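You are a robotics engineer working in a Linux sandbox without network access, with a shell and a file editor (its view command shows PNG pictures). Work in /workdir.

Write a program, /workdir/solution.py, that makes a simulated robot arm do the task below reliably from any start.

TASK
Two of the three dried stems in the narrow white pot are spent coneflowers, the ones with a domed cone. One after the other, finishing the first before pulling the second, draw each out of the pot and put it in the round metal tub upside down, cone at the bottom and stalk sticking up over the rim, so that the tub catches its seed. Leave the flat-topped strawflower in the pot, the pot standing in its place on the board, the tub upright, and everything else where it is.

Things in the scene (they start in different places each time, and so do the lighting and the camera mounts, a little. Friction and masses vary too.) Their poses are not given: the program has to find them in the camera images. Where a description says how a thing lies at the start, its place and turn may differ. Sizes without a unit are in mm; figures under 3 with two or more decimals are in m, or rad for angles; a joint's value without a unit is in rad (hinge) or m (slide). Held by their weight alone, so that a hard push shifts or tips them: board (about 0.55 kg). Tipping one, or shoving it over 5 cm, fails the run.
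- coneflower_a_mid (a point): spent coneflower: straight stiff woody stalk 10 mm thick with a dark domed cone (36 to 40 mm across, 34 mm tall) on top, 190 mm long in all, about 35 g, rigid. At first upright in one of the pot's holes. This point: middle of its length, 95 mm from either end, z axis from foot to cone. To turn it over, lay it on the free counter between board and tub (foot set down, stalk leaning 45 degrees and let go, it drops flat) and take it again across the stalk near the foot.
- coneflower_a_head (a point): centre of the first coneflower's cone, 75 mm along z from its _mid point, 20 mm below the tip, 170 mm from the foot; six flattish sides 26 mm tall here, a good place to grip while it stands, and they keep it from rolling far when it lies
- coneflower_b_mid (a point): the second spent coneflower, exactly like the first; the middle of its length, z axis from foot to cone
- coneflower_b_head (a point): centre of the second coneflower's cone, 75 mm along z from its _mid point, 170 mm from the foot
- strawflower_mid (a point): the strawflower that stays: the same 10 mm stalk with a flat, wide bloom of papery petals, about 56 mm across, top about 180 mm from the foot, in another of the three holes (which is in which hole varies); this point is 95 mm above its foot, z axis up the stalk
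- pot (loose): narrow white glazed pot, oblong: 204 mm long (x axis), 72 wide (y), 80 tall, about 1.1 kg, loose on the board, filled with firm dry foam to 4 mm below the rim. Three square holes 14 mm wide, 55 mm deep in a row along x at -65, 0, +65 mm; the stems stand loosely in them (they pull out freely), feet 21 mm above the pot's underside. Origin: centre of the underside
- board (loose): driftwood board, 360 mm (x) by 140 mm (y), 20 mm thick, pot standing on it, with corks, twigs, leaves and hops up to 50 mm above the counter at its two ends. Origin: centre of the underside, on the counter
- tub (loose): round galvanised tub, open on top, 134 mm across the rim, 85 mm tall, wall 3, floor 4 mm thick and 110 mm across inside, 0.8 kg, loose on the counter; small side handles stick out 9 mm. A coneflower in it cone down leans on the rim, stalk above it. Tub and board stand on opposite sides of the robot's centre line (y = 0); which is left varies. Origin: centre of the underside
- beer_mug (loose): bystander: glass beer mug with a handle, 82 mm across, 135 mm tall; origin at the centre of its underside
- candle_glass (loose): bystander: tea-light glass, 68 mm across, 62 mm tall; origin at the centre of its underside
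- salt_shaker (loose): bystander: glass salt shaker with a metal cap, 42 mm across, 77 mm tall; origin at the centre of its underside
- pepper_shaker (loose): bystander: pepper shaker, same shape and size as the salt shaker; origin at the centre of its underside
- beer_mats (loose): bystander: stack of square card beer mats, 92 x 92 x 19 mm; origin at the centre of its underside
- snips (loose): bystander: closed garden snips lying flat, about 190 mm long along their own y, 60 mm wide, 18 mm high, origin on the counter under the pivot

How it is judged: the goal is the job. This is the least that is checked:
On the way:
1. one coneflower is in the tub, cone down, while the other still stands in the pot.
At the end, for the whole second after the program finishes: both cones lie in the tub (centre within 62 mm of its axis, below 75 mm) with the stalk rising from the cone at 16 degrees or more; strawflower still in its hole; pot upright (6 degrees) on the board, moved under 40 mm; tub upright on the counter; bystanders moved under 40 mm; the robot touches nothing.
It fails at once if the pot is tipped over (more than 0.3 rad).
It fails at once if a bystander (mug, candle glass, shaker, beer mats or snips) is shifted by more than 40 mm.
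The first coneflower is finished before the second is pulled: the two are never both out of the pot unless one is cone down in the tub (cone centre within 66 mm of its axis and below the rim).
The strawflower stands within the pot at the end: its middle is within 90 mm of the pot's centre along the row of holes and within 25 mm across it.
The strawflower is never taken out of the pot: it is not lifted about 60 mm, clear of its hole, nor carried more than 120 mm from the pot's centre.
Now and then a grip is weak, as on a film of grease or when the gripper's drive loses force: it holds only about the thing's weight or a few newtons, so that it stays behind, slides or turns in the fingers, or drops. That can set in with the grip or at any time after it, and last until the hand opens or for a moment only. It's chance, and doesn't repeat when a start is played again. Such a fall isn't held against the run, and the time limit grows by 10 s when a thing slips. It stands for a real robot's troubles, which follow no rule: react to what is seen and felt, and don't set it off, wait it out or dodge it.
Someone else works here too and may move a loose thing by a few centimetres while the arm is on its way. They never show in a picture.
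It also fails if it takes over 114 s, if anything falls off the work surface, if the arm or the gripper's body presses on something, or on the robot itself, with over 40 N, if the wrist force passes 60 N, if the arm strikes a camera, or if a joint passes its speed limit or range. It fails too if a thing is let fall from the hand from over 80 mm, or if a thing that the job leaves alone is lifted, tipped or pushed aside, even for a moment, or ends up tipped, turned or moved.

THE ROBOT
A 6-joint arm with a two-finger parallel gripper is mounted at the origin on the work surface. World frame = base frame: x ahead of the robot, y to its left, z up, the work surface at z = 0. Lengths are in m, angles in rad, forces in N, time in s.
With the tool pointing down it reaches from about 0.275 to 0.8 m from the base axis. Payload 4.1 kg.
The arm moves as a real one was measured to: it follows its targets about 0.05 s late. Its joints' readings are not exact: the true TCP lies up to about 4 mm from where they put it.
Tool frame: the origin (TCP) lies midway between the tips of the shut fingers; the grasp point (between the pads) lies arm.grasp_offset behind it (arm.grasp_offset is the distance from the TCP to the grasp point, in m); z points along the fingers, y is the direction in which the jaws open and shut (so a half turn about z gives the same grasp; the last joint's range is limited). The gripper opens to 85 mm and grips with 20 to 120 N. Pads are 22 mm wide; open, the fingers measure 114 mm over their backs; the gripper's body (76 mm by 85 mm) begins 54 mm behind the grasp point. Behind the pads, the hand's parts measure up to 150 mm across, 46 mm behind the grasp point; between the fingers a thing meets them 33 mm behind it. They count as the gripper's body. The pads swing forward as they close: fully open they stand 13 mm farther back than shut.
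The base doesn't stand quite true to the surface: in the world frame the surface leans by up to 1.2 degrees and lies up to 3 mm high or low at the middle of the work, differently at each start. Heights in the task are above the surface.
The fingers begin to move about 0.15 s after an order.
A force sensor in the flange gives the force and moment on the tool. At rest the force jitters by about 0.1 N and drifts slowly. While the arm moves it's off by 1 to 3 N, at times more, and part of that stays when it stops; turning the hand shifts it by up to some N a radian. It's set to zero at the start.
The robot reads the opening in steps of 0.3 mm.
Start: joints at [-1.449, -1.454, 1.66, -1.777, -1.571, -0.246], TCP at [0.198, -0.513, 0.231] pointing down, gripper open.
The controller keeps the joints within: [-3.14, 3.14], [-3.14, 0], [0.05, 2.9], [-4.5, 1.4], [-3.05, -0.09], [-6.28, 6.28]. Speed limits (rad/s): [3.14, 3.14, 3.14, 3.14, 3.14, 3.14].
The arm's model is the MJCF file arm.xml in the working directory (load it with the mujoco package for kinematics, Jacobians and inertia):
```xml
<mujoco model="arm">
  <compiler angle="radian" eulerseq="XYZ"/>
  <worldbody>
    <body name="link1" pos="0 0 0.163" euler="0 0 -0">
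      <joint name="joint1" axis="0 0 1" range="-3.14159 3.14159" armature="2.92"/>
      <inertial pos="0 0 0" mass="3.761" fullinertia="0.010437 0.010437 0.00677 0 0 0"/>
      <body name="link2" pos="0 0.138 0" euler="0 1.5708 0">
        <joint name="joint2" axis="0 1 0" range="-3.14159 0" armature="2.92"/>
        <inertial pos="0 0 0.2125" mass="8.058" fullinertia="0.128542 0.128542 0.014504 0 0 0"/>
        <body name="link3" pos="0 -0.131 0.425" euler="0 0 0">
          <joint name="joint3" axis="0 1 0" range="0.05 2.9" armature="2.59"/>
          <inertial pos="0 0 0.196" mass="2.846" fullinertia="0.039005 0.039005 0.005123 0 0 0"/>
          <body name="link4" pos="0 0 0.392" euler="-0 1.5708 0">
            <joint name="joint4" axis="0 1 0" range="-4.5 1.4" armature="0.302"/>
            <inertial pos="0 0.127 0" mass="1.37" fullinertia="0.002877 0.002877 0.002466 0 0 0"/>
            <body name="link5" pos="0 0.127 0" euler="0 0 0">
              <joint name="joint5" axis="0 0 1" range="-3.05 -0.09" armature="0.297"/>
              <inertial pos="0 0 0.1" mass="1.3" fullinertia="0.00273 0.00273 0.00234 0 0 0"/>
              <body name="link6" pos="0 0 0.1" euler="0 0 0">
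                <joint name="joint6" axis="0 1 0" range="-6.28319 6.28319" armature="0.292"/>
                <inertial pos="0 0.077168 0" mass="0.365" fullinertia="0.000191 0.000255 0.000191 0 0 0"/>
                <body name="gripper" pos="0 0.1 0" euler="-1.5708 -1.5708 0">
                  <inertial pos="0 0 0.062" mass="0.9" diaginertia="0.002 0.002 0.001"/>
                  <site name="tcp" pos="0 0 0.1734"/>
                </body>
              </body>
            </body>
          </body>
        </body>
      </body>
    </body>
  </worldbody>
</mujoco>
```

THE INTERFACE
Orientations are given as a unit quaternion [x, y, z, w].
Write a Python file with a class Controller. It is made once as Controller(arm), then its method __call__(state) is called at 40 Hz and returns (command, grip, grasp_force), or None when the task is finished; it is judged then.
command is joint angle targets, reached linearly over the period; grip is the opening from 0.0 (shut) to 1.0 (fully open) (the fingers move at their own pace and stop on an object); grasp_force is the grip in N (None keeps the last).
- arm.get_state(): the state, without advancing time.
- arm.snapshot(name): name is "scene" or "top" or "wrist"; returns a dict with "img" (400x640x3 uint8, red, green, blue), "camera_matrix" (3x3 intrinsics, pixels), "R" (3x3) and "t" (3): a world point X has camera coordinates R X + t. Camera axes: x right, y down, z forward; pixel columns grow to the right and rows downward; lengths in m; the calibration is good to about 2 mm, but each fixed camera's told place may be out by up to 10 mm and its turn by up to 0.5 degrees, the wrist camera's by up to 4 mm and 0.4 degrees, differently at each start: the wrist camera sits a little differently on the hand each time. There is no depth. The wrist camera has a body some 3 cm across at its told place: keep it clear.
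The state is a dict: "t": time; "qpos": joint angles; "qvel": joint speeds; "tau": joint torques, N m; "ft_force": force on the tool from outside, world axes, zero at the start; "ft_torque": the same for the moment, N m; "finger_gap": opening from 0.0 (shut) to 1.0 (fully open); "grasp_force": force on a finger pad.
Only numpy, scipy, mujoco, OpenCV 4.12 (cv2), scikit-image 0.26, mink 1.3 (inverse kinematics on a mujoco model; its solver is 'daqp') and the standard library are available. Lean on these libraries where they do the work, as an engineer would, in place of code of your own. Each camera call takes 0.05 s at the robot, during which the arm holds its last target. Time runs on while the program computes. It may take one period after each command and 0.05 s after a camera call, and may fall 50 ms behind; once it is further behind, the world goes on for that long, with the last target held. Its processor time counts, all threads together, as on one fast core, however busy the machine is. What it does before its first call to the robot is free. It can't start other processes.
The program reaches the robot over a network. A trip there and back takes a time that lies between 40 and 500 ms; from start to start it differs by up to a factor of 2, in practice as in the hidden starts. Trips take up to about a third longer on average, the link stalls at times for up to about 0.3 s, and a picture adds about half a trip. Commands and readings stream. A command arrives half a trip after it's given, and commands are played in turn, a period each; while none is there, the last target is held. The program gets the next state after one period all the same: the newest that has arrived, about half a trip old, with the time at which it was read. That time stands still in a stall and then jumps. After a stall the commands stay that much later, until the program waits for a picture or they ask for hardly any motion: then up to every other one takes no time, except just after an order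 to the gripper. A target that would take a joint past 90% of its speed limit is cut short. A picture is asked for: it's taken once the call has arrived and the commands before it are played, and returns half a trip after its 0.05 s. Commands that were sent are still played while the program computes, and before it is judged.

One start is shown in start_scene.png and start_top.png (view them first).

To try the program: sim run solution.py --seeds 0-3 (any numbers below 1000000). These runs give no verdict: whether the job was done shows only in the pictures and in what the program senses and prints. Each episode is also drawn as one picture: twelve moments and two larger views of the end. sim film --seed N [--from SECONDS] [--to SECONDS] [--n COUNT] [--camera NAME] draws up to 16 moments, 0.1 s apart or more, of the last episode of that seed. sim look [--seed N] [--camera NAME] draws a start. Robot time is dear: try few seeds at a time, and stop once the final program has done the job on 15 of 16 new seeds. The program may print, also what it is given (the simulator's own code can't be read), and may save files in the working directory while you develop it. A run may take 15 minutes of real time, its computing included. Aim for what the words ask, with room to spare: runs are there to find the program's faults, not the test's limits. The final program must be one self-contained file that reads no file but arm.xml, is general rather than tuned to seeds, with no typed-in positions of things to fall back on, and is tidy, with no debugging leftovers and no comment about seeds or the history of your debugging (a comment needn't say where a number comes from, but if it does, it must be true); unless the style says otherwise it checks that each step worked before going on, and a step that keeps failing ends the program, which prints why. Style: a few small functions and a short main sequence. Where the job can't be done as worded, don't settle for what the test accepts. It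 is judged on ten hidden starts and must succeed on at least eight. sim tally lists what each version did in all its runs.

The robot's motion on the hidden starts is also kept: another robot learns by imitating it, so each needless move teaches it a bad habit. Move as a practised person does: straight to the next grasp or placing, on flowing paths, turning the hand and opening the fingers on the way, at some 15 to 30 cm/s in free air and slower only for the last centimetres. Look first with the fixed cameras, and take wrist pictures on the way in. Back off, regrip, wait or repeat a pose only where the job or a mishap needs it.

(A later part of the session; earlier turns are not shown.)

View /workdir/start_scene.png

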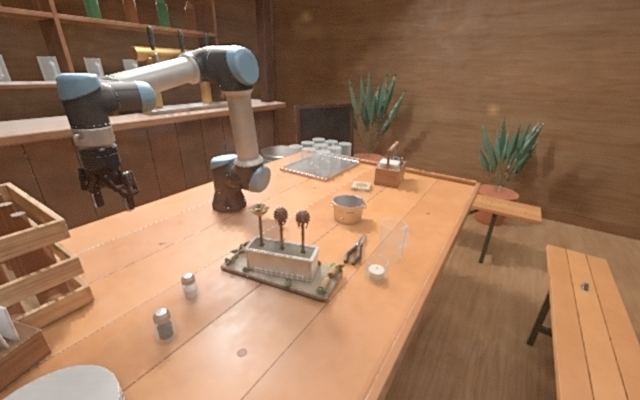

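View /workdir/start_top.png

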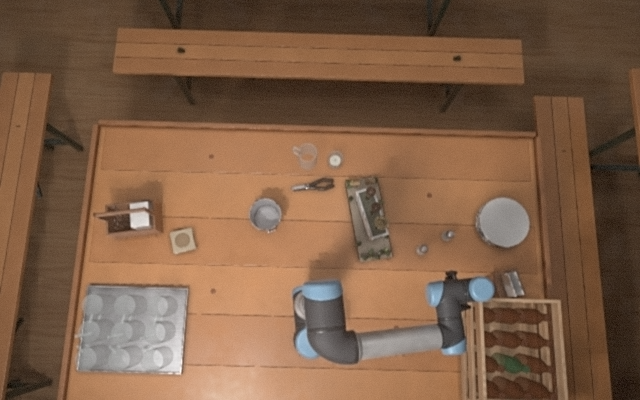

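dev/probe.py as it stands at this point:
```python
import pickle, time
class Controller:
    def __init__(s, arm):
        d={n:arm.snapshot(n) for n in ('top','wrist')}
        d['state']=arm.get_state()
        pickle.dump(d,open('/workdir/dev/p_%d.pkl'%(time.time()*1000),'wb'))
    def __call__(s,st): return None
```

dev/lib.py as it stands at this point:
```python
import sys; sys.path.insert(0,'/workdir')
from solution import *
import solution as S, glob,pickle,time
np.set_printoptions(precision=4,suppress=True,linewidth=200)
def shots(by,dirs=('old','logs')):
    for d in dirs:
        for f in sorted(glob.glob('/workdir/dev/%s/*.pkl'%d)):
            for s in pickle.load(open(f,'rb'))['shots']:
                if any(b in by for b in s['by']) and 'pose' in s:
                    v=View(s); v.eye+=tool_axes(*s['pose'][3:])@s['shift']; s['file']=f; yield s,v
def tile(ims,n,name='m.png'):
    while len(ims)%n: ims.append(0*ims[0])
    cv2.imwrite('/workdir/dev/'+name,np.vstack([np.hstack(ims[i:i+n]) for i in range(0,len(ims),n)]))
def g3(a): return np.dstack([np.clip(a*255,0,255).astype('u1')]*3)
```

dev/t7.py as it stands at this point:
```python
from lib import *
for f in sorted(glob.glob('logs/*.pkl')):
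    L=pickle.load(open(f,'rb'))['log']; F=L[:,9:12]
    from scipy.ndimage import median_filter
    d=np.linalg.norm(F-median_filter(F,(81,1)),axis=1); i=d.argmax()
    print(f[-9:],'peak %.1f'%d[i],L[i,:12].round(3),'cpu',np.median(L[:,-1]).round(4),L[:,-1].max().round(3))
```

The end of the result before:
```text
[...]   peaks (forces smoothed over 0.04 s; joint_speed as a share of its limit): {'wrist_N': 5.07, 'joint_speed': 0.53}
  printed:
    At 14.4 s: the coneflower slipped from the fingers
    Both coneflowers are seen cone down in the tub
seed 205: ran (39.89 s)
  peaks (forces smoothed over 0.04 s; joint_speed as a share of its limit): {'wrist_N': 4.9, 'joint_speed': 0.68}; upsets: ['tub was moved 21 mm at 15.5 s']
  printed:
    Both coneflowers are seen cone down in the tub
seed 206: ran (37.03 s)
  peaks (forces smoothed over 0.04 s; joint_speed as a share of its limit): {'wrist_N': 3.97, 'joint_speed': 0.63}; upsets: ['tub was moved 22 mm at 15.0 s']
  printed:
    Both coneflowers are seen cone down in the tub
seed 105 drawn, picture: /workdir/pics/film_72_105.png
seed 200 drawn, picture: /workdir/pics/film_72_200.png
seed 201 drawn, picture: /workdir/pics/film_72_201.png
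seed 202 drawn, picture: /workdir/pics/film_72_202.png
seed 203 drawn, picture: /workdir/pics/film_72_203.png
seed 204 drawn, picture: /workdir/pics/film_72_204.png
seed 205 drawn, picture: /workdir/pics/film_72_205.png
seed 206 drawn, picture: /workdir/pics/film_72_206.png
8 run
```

```bash
cd /workdir; sim run solution.py --seeds 207-215 | grep -v drawn; sim tally | tail -3; python -c "
import cv2,glob,numpy as np
ims=[]
for s in range(200,216):
    a=cv2.imread(sorted(glob.glob('pics/film_*_%d.png'%s))[-1]); b=a[675:]
    im=np.hstack([cv2.resize(b[20:380,150:450],(250,300)),cv2.resize(b[130:330,750:1050],(375,250)).tolist() and cv2.copyMakeBorder(cv2.resize(b[130:330,750:1050],(375,250)),0,50,0,0,0)]); cv2.putText(im,str(s),(260,290),0,.8,(0,255,0),2); ims.append(im)
ims+= [0*ims[0]]*2
cv2.imwrite('dev/m.png',np.vstack([np.hstack(ims[i:i+3]) for i in range(0,18,3)]))"
```

View /workdir/dev/m.png

```text
seed 207: ran (39.68 s)
  peaks (forces smoothed over 0.04 s; joint_speed as a share of its limit): {'wrist_N': 4.88, 'joint_speed': 0.63}; upsets: ['tub was moved 16 mm at 14.7 s']
  printed:
    Both coneflowers are seen cone down in the tub
seed 208: ran (39.43 s)
  peaks (forces smoothed over 0.04 s; joint_speed as a share of its limit): {'wrist_N': 5.46, 'joint_speed': 0.59}
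  printed:
    Both coneflowers are seen cone down in the tub
seed 209: ran (36.02 s)
  peaks (forces smoothed over 0.04 s; joint_speed as a share of its limit): {'wrist_N': 4.17, 'joint_speed': 0.6}
  printed:
    Both coneflowers are seen cone down in the tub
seed 210: ran (36.15 s)
  peaks (forces smoothed over 0.04 s; joint_speed as a share of its limit): {'wrist_N': 5.01, 'joint_speed': 0.62}; upsets: ['tub was moved 23 mm at 13.0 s']
  printed:
    Both coneflowers are seen cone down in the tub
seed 211: ran (37.61 s)
  peaks (forces smoothed over 0.04 s; joint_speed as a share of its limit): {'wrist_N': 6.01, 'joint_speed': 0.66}; upsets: ['tub was moved 22 mm at 8.5 s']
  printed:
    Both coneflowers are seen cone down in the tub
seed 212: ran (45.83 s, 0.1 s of it while the program computed)
  peaks (forces smoothed over 0.04 s; joint_speed as a share of its limit): {'wrist_N': 4.9, 'joint_speed': 0.6}
  printed:
    At 32.6 s: the coneflower slipped from the fingers
    Both coneflowers are seen cone down in the tub
seed 213: ran (42.53 s)
  peaks (forces smoothed over 0.04 s; joint_speed as a share of its limit): {'wrist_N': 4.27, 'joint_speed': 0.61}
  printed:
    At 12.7 s: the coneflower slipped from the fingers
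    Both coneflowers are seen cone down in the tub
seed 214: ran (36.88 s)
  peaks (forces smoothed over 0.04 s; joint_speed as a share of its limit): {'wrist_N': 3.88, 'joint_speed': 0.66}; upsets: ['tub was moved 24 mm at 8.6 s']
  printed:
    Both coneflowers are seen cone down in the tub
seed 215: ran (38.11 s, 0.05 s of it while the program computed)
  peaks (forces smoothed over 0.04 s; joint_speed as a share of its limit): {'wrist_N': 4.99, 'joint_speed': 0.67}; upsets: ['tub was moved 25 mm at 8.8 s']
  printed:
    Both coneflowers are seen cone down in the tub
9 run
version 13, solution.py: 8 runs, on seeds 100-107; peak wrist force 83 N, highest fall 7 mm, largest shift of a thing to be left alone 12 mm
version 14, dev/run.py: 1 runs, on seeds 105; peak wrist force 4 N, highest fall 4 mm, largest shift of a thing to be left alone 0 mm
version 15, solution.py as it stands: 17 runs, on seeds 105,200-215; peak wrist force 6 N, highest fall 46 mm, largest shift of a thing to be left alone 0 mm
```

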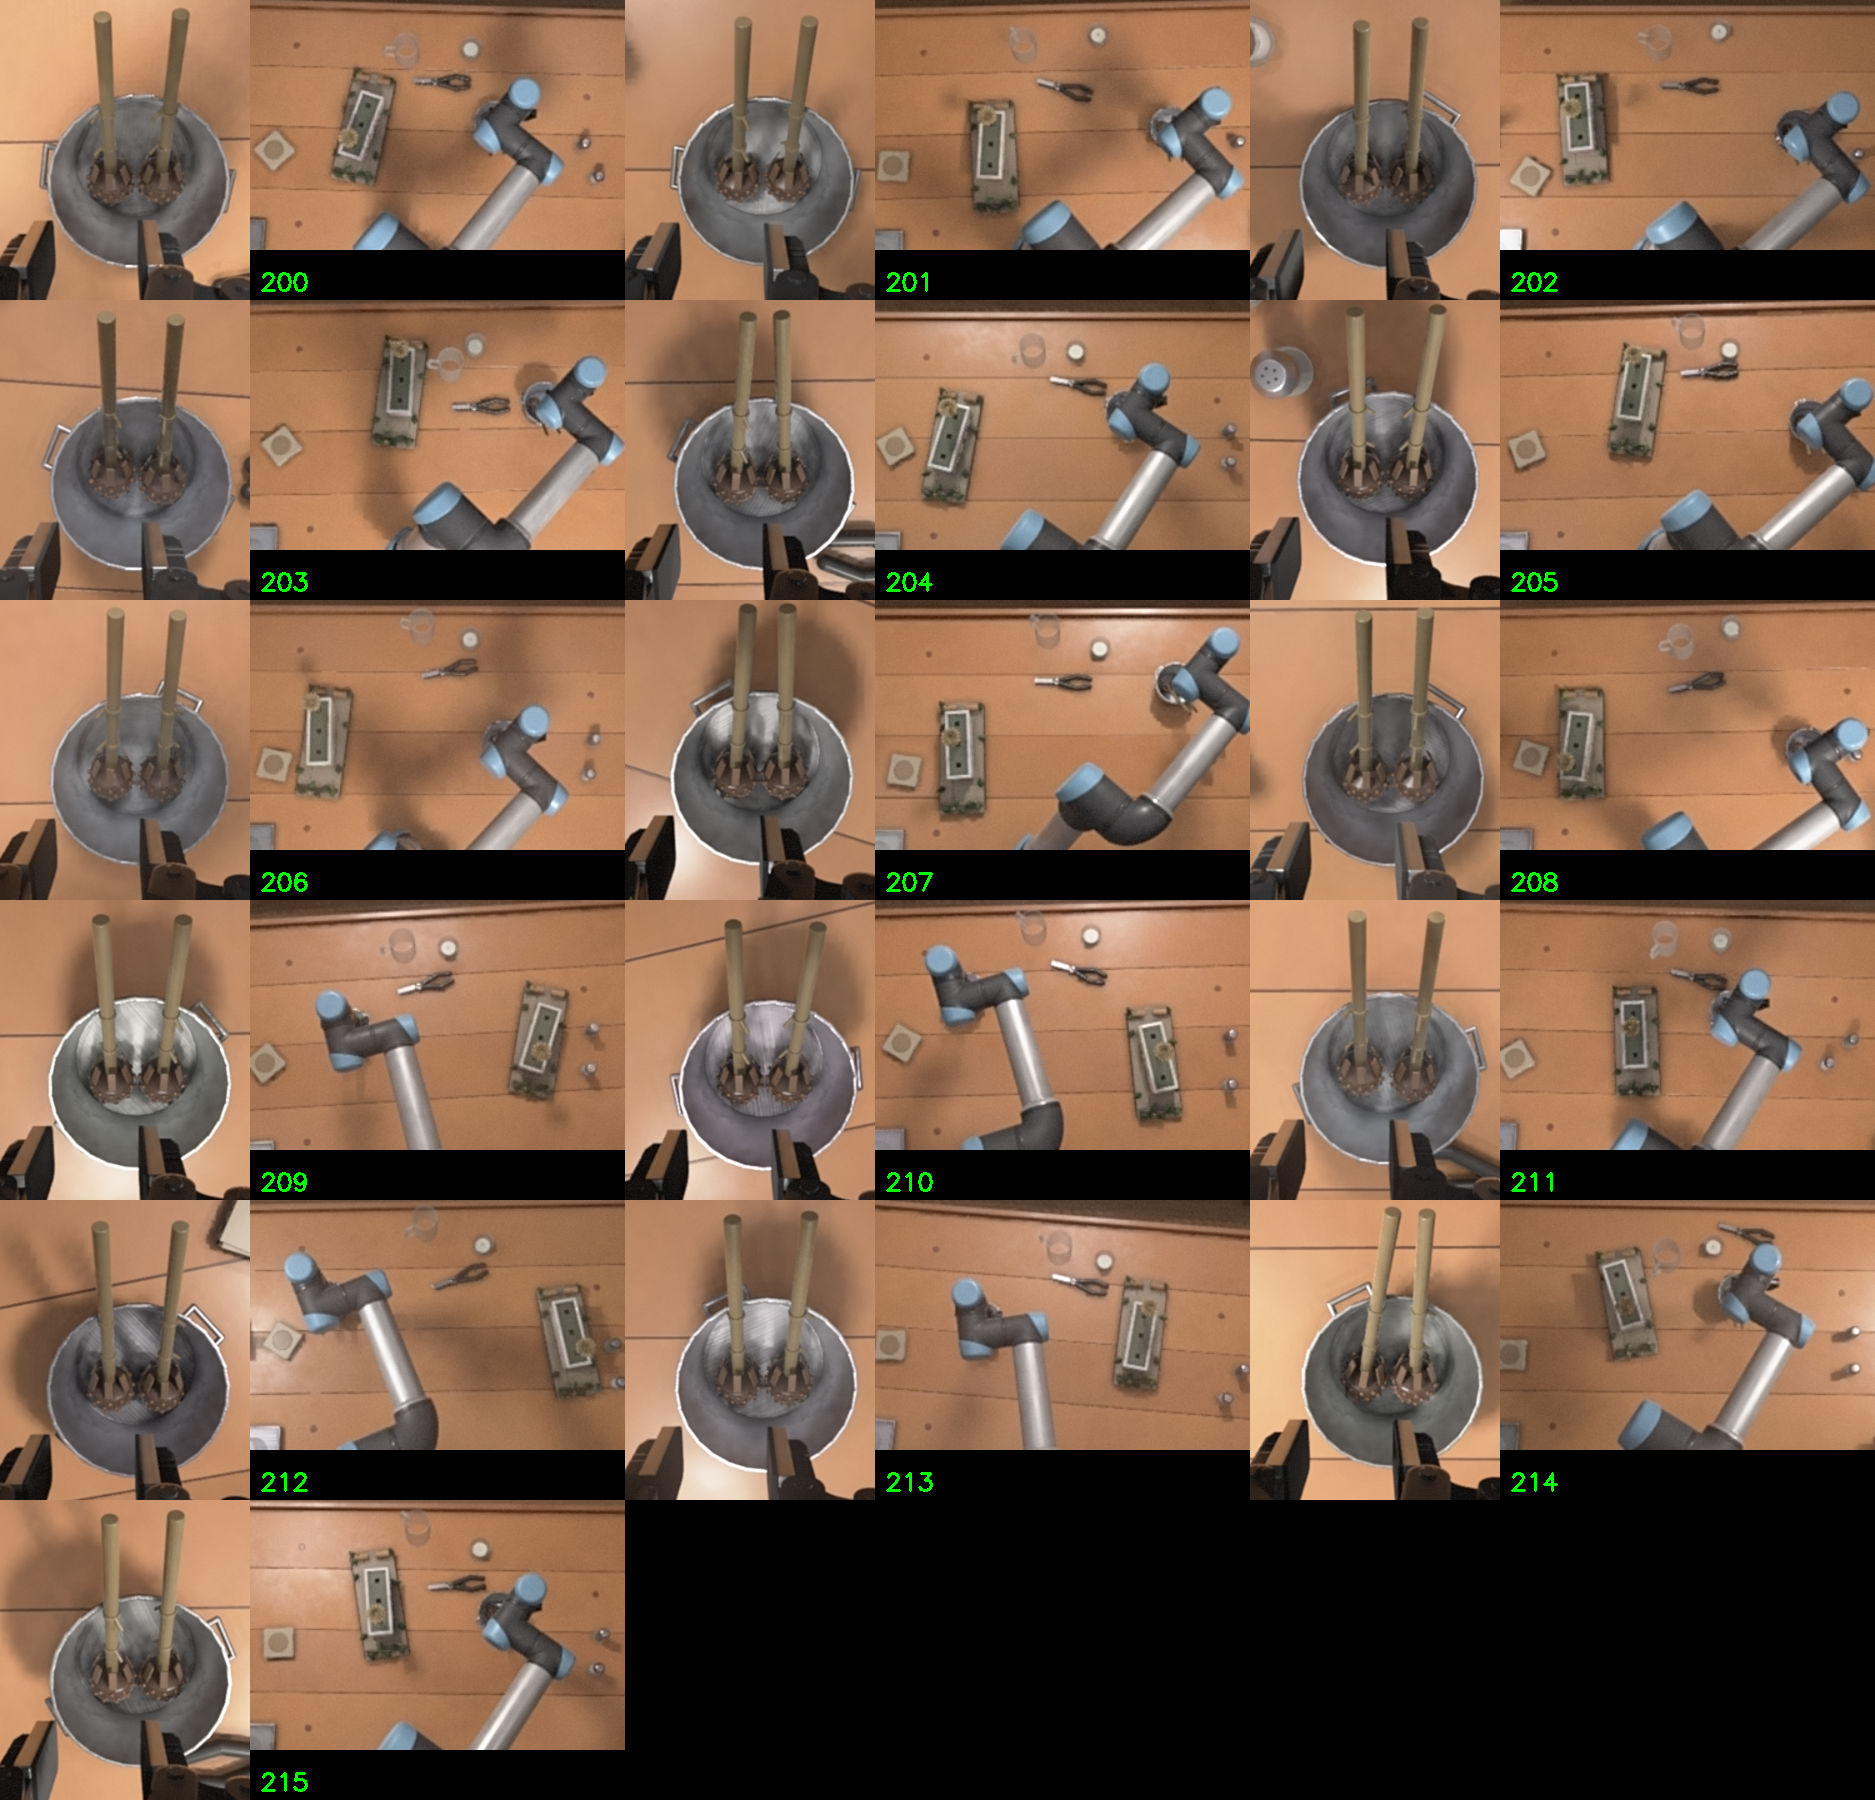

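View /workdir/pics/film_63_105.png

```bash
cd /workdir; for s in 100 101 102 103 104 106 107; do sim film --seed $s --from 0 --to 33 --n 2 --camera top; done; sim tally
```

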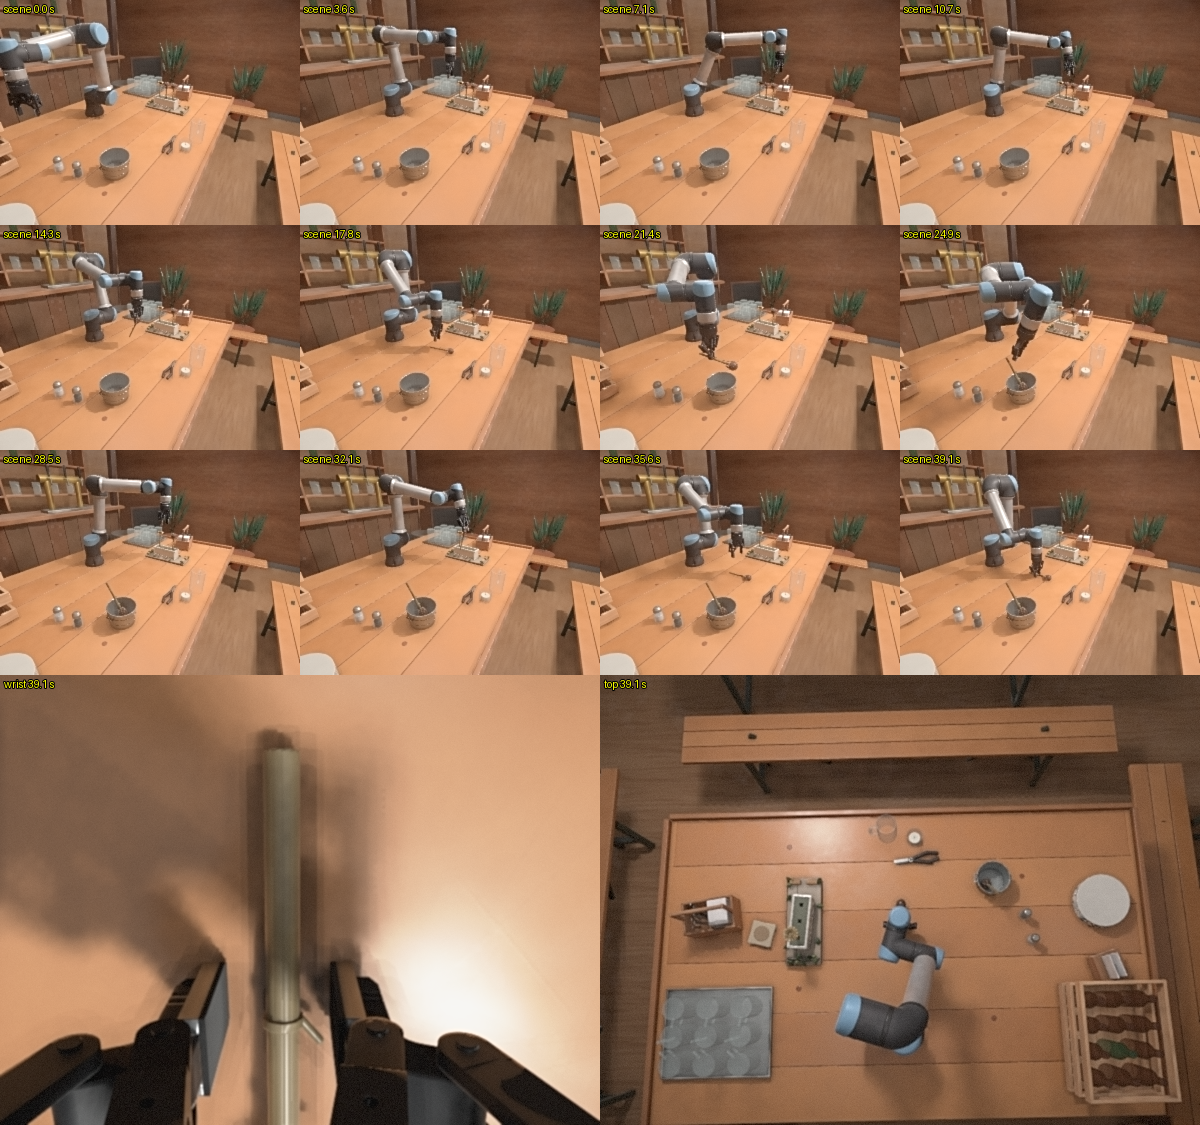

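```text
picture: /workdir/pics/part_2_100.png
picture: /workdir/pics/part_3_101.png
picture: /workdir/pics/part_4_102.png
picture: /workdir/pics/part_5_103.png
picture: /workdir/pics/part_6_104.png
picture: /workdir/pics/part_7_106.png
picture: /workdir/pics/part_8_107.png
versions 1-3: 18 runs
version 4, dev/run.py: 2 runs, on seeds 0-1; peak wrist force 35 N, highest fall 12 mm, largest shift of a thing to be left alone 0 mm
version 5, dev/run.py: 6 runs, on seeds 2-7; peak wrist force 61 N, highest fall 6 mm, largest shift of a thing to be left alone 0 mm
version 6, dev/run.py: 4 runs, on seeds 6-9; peak wrist force 21 N, highest fall 5 mm, largest shift of a thing to be left alone 0 mm
version 7, dev/run.py: 6 runs, on seeds 6,8,10-13; peak wrist force 16 N, highest fall 1 mm, largest shift of a thing to be left alone 0 mm
version 8, dev/run.py: 4 runs, on seeds 10-13; peak wrist force 0 N, highest fall 0 mm, largest shift of a thing to be left alone 0 mm
version 9, dev/run.py: 4 runs, on seeds 10-13; peak wrist force 5 N, highest fall 287 mm, largest shift of a thing to be left alone 0 mm
version 10, dev/run.py: 4 runs, on seeds 14-17; peak wrist force 6 N, highest fall 653 mm, largest shift of a thing to be left alone 1 mm
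version 11, dev/run.py: 3 runs, on seeds 14-15,18; peak wrist force 11 N, highest fall 3 mm, largest shift of a thing to be left alone 0 mm
version 12, dev/run.py: 4 runs, on seeds 8-9,11,15; peak wrist force 5 N, highest fall 7 mm, largest shift of a thing to be left alone 0 mm
version 13, solution.py: 8 runs, on seeds 100-107; peak wrist force 83 N, highest fall 7 mm, largest shift of a thing to be left alone 12 mm
version 14, dev/run.py: 1 runs, on seeds 105; peak wrist force 4 N, highest fall 4 mm, largest shift of a thing to be left alone 0 mm
version 15, solution.py as it stands: 17 runs, on seeds 105,200-215; peak wrist force 6 N, highest fall 46 mm, largest shift of a thing to be left alone 0 mm
```

```bash
cd /workdir; python -c "
import cv2,glob,numpy as np
ims=[]
for s in (100,101,102,103,104,106,107):
    a=cv2.imread(glob.glob('pics/part_*_%d.png'%s)[0]); print(a.shape); w=a.shape[1]//2; k=w/640
    A,B=[cv2.resize(x[int(120*k):int(290*k),int(150*k):int(490*k)],(646,323),interpolation=cv2.INTER_CUBIC) for x in (a[:,:w],a[:,w:2*w])]
    ims.append(np.hstack([A,B,np.clip(128+3*(A.astype(int)-B),0,255).astype('u1')]))
cv2.imwrite('dev/m.png',np.vstack(ims[:4]));cv2.imwrite('dev/m2.png',np.vstack(ims[4:]))"
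```

View /workdir/dev/m.png

View /workdir/dev/m2.png

```text
(450, 1200, 3)
(450, 1200, 3)
(450, 1200, 3)
(450, 1200, 3)
(450, 1200, 3)
(450, 1200, 3)
(450, 1200, 3)
```

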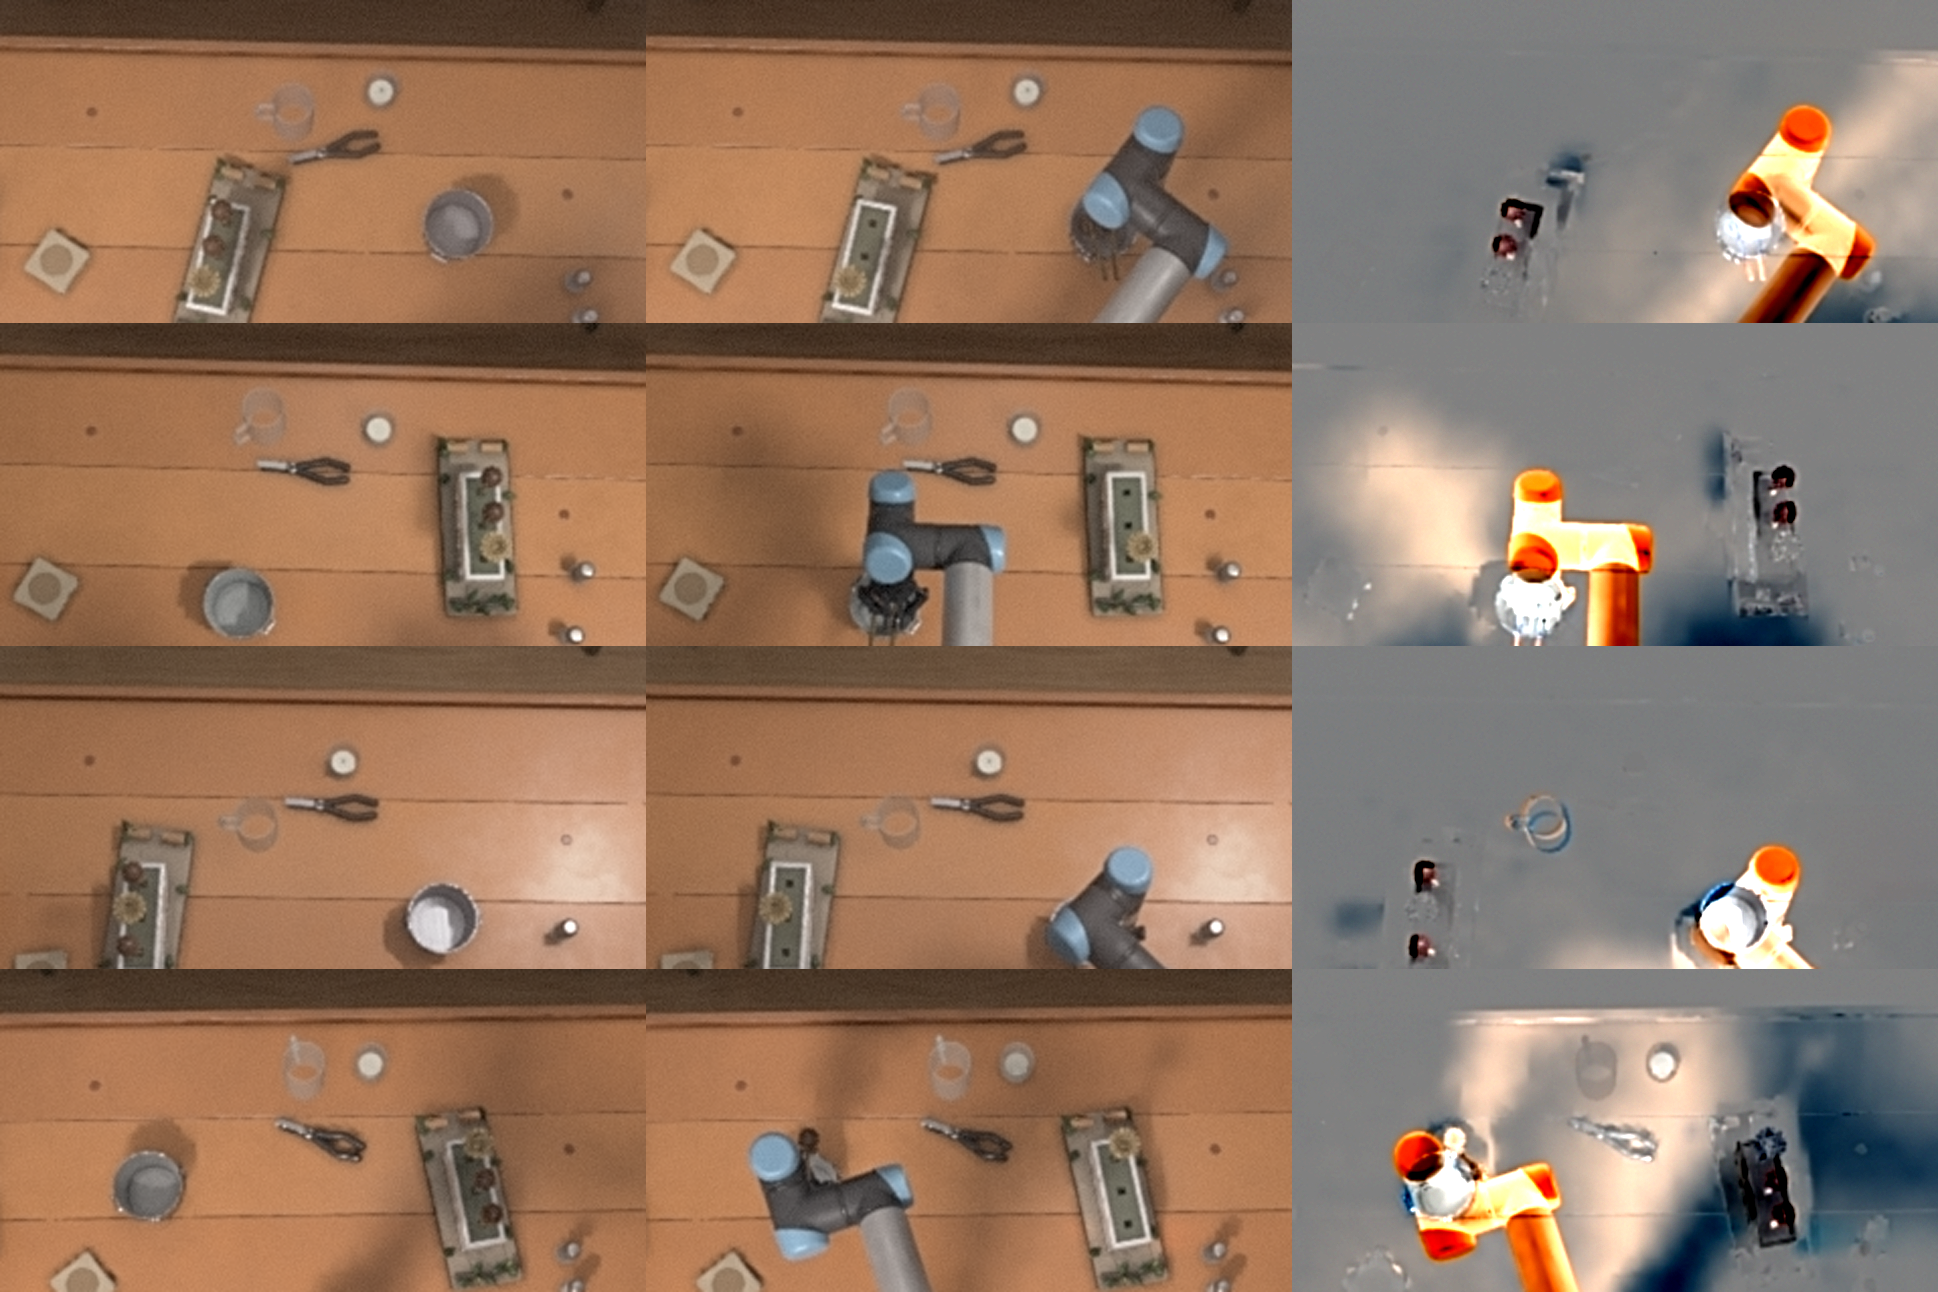

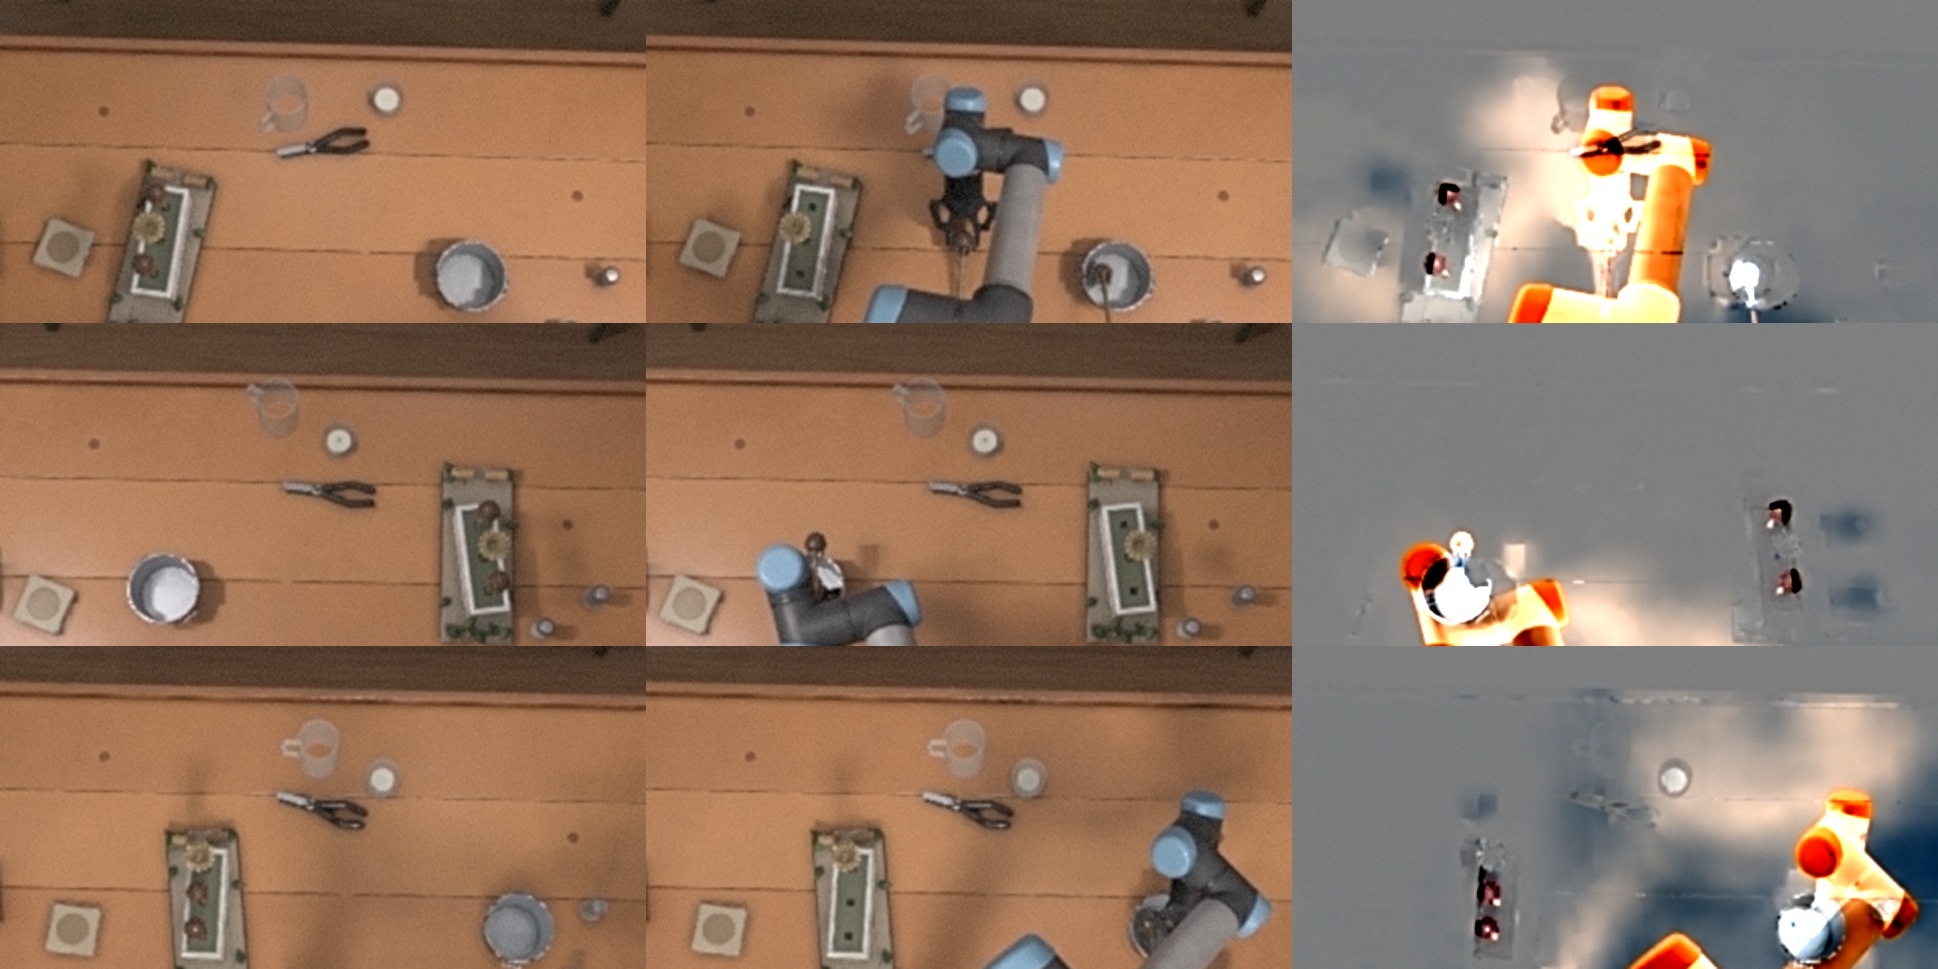

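```bash
cd /workdir; sim run dev/probe.py --seeds 102,203,214,204,207,211 | grep -c ran; cd dev; cat > t20.py <<'E'
from lib import *
def tops():
    seen=set()
    A=[pickle.load(open(f,'rb'))['top'] for f in sorted(glob.glob('p_*.pkl'))[::-1]]
    for f in sorted(glob.glob('old/*.pkl')+glob.glob('logs/*.pkl')):
        sh=pickle.load(open(f,'rb'))['shots']
        if len(sh)>1: A.append(sh[1])
    for s in A:
        k=s['t'].round(4).tobytes()
        if k not in seen: seen.add(k); yield s
if __name__=='__main__':
  ims=[]
  for s in tops():
    v=View(s); G=grid((.33,.36),.004)[::-1,::-1]+[.58,0,.03]; plan=sample(v.grey,v.pixel(G))
    loc=plan-median_filter(plan[::2,::2],27).repeat(2,0).repeat(2,1)[:plan.shape[0],:plan.shape[1]]
    ims.append(np.hstack([sample(s['img'],v.pixel(G))[...,::-1],g3(loc*4+.2)]))
  print(len(ims)); tile(ims,5)
E
python t20.py
```

View /workdir/dev/m.png

```text
6
25
```

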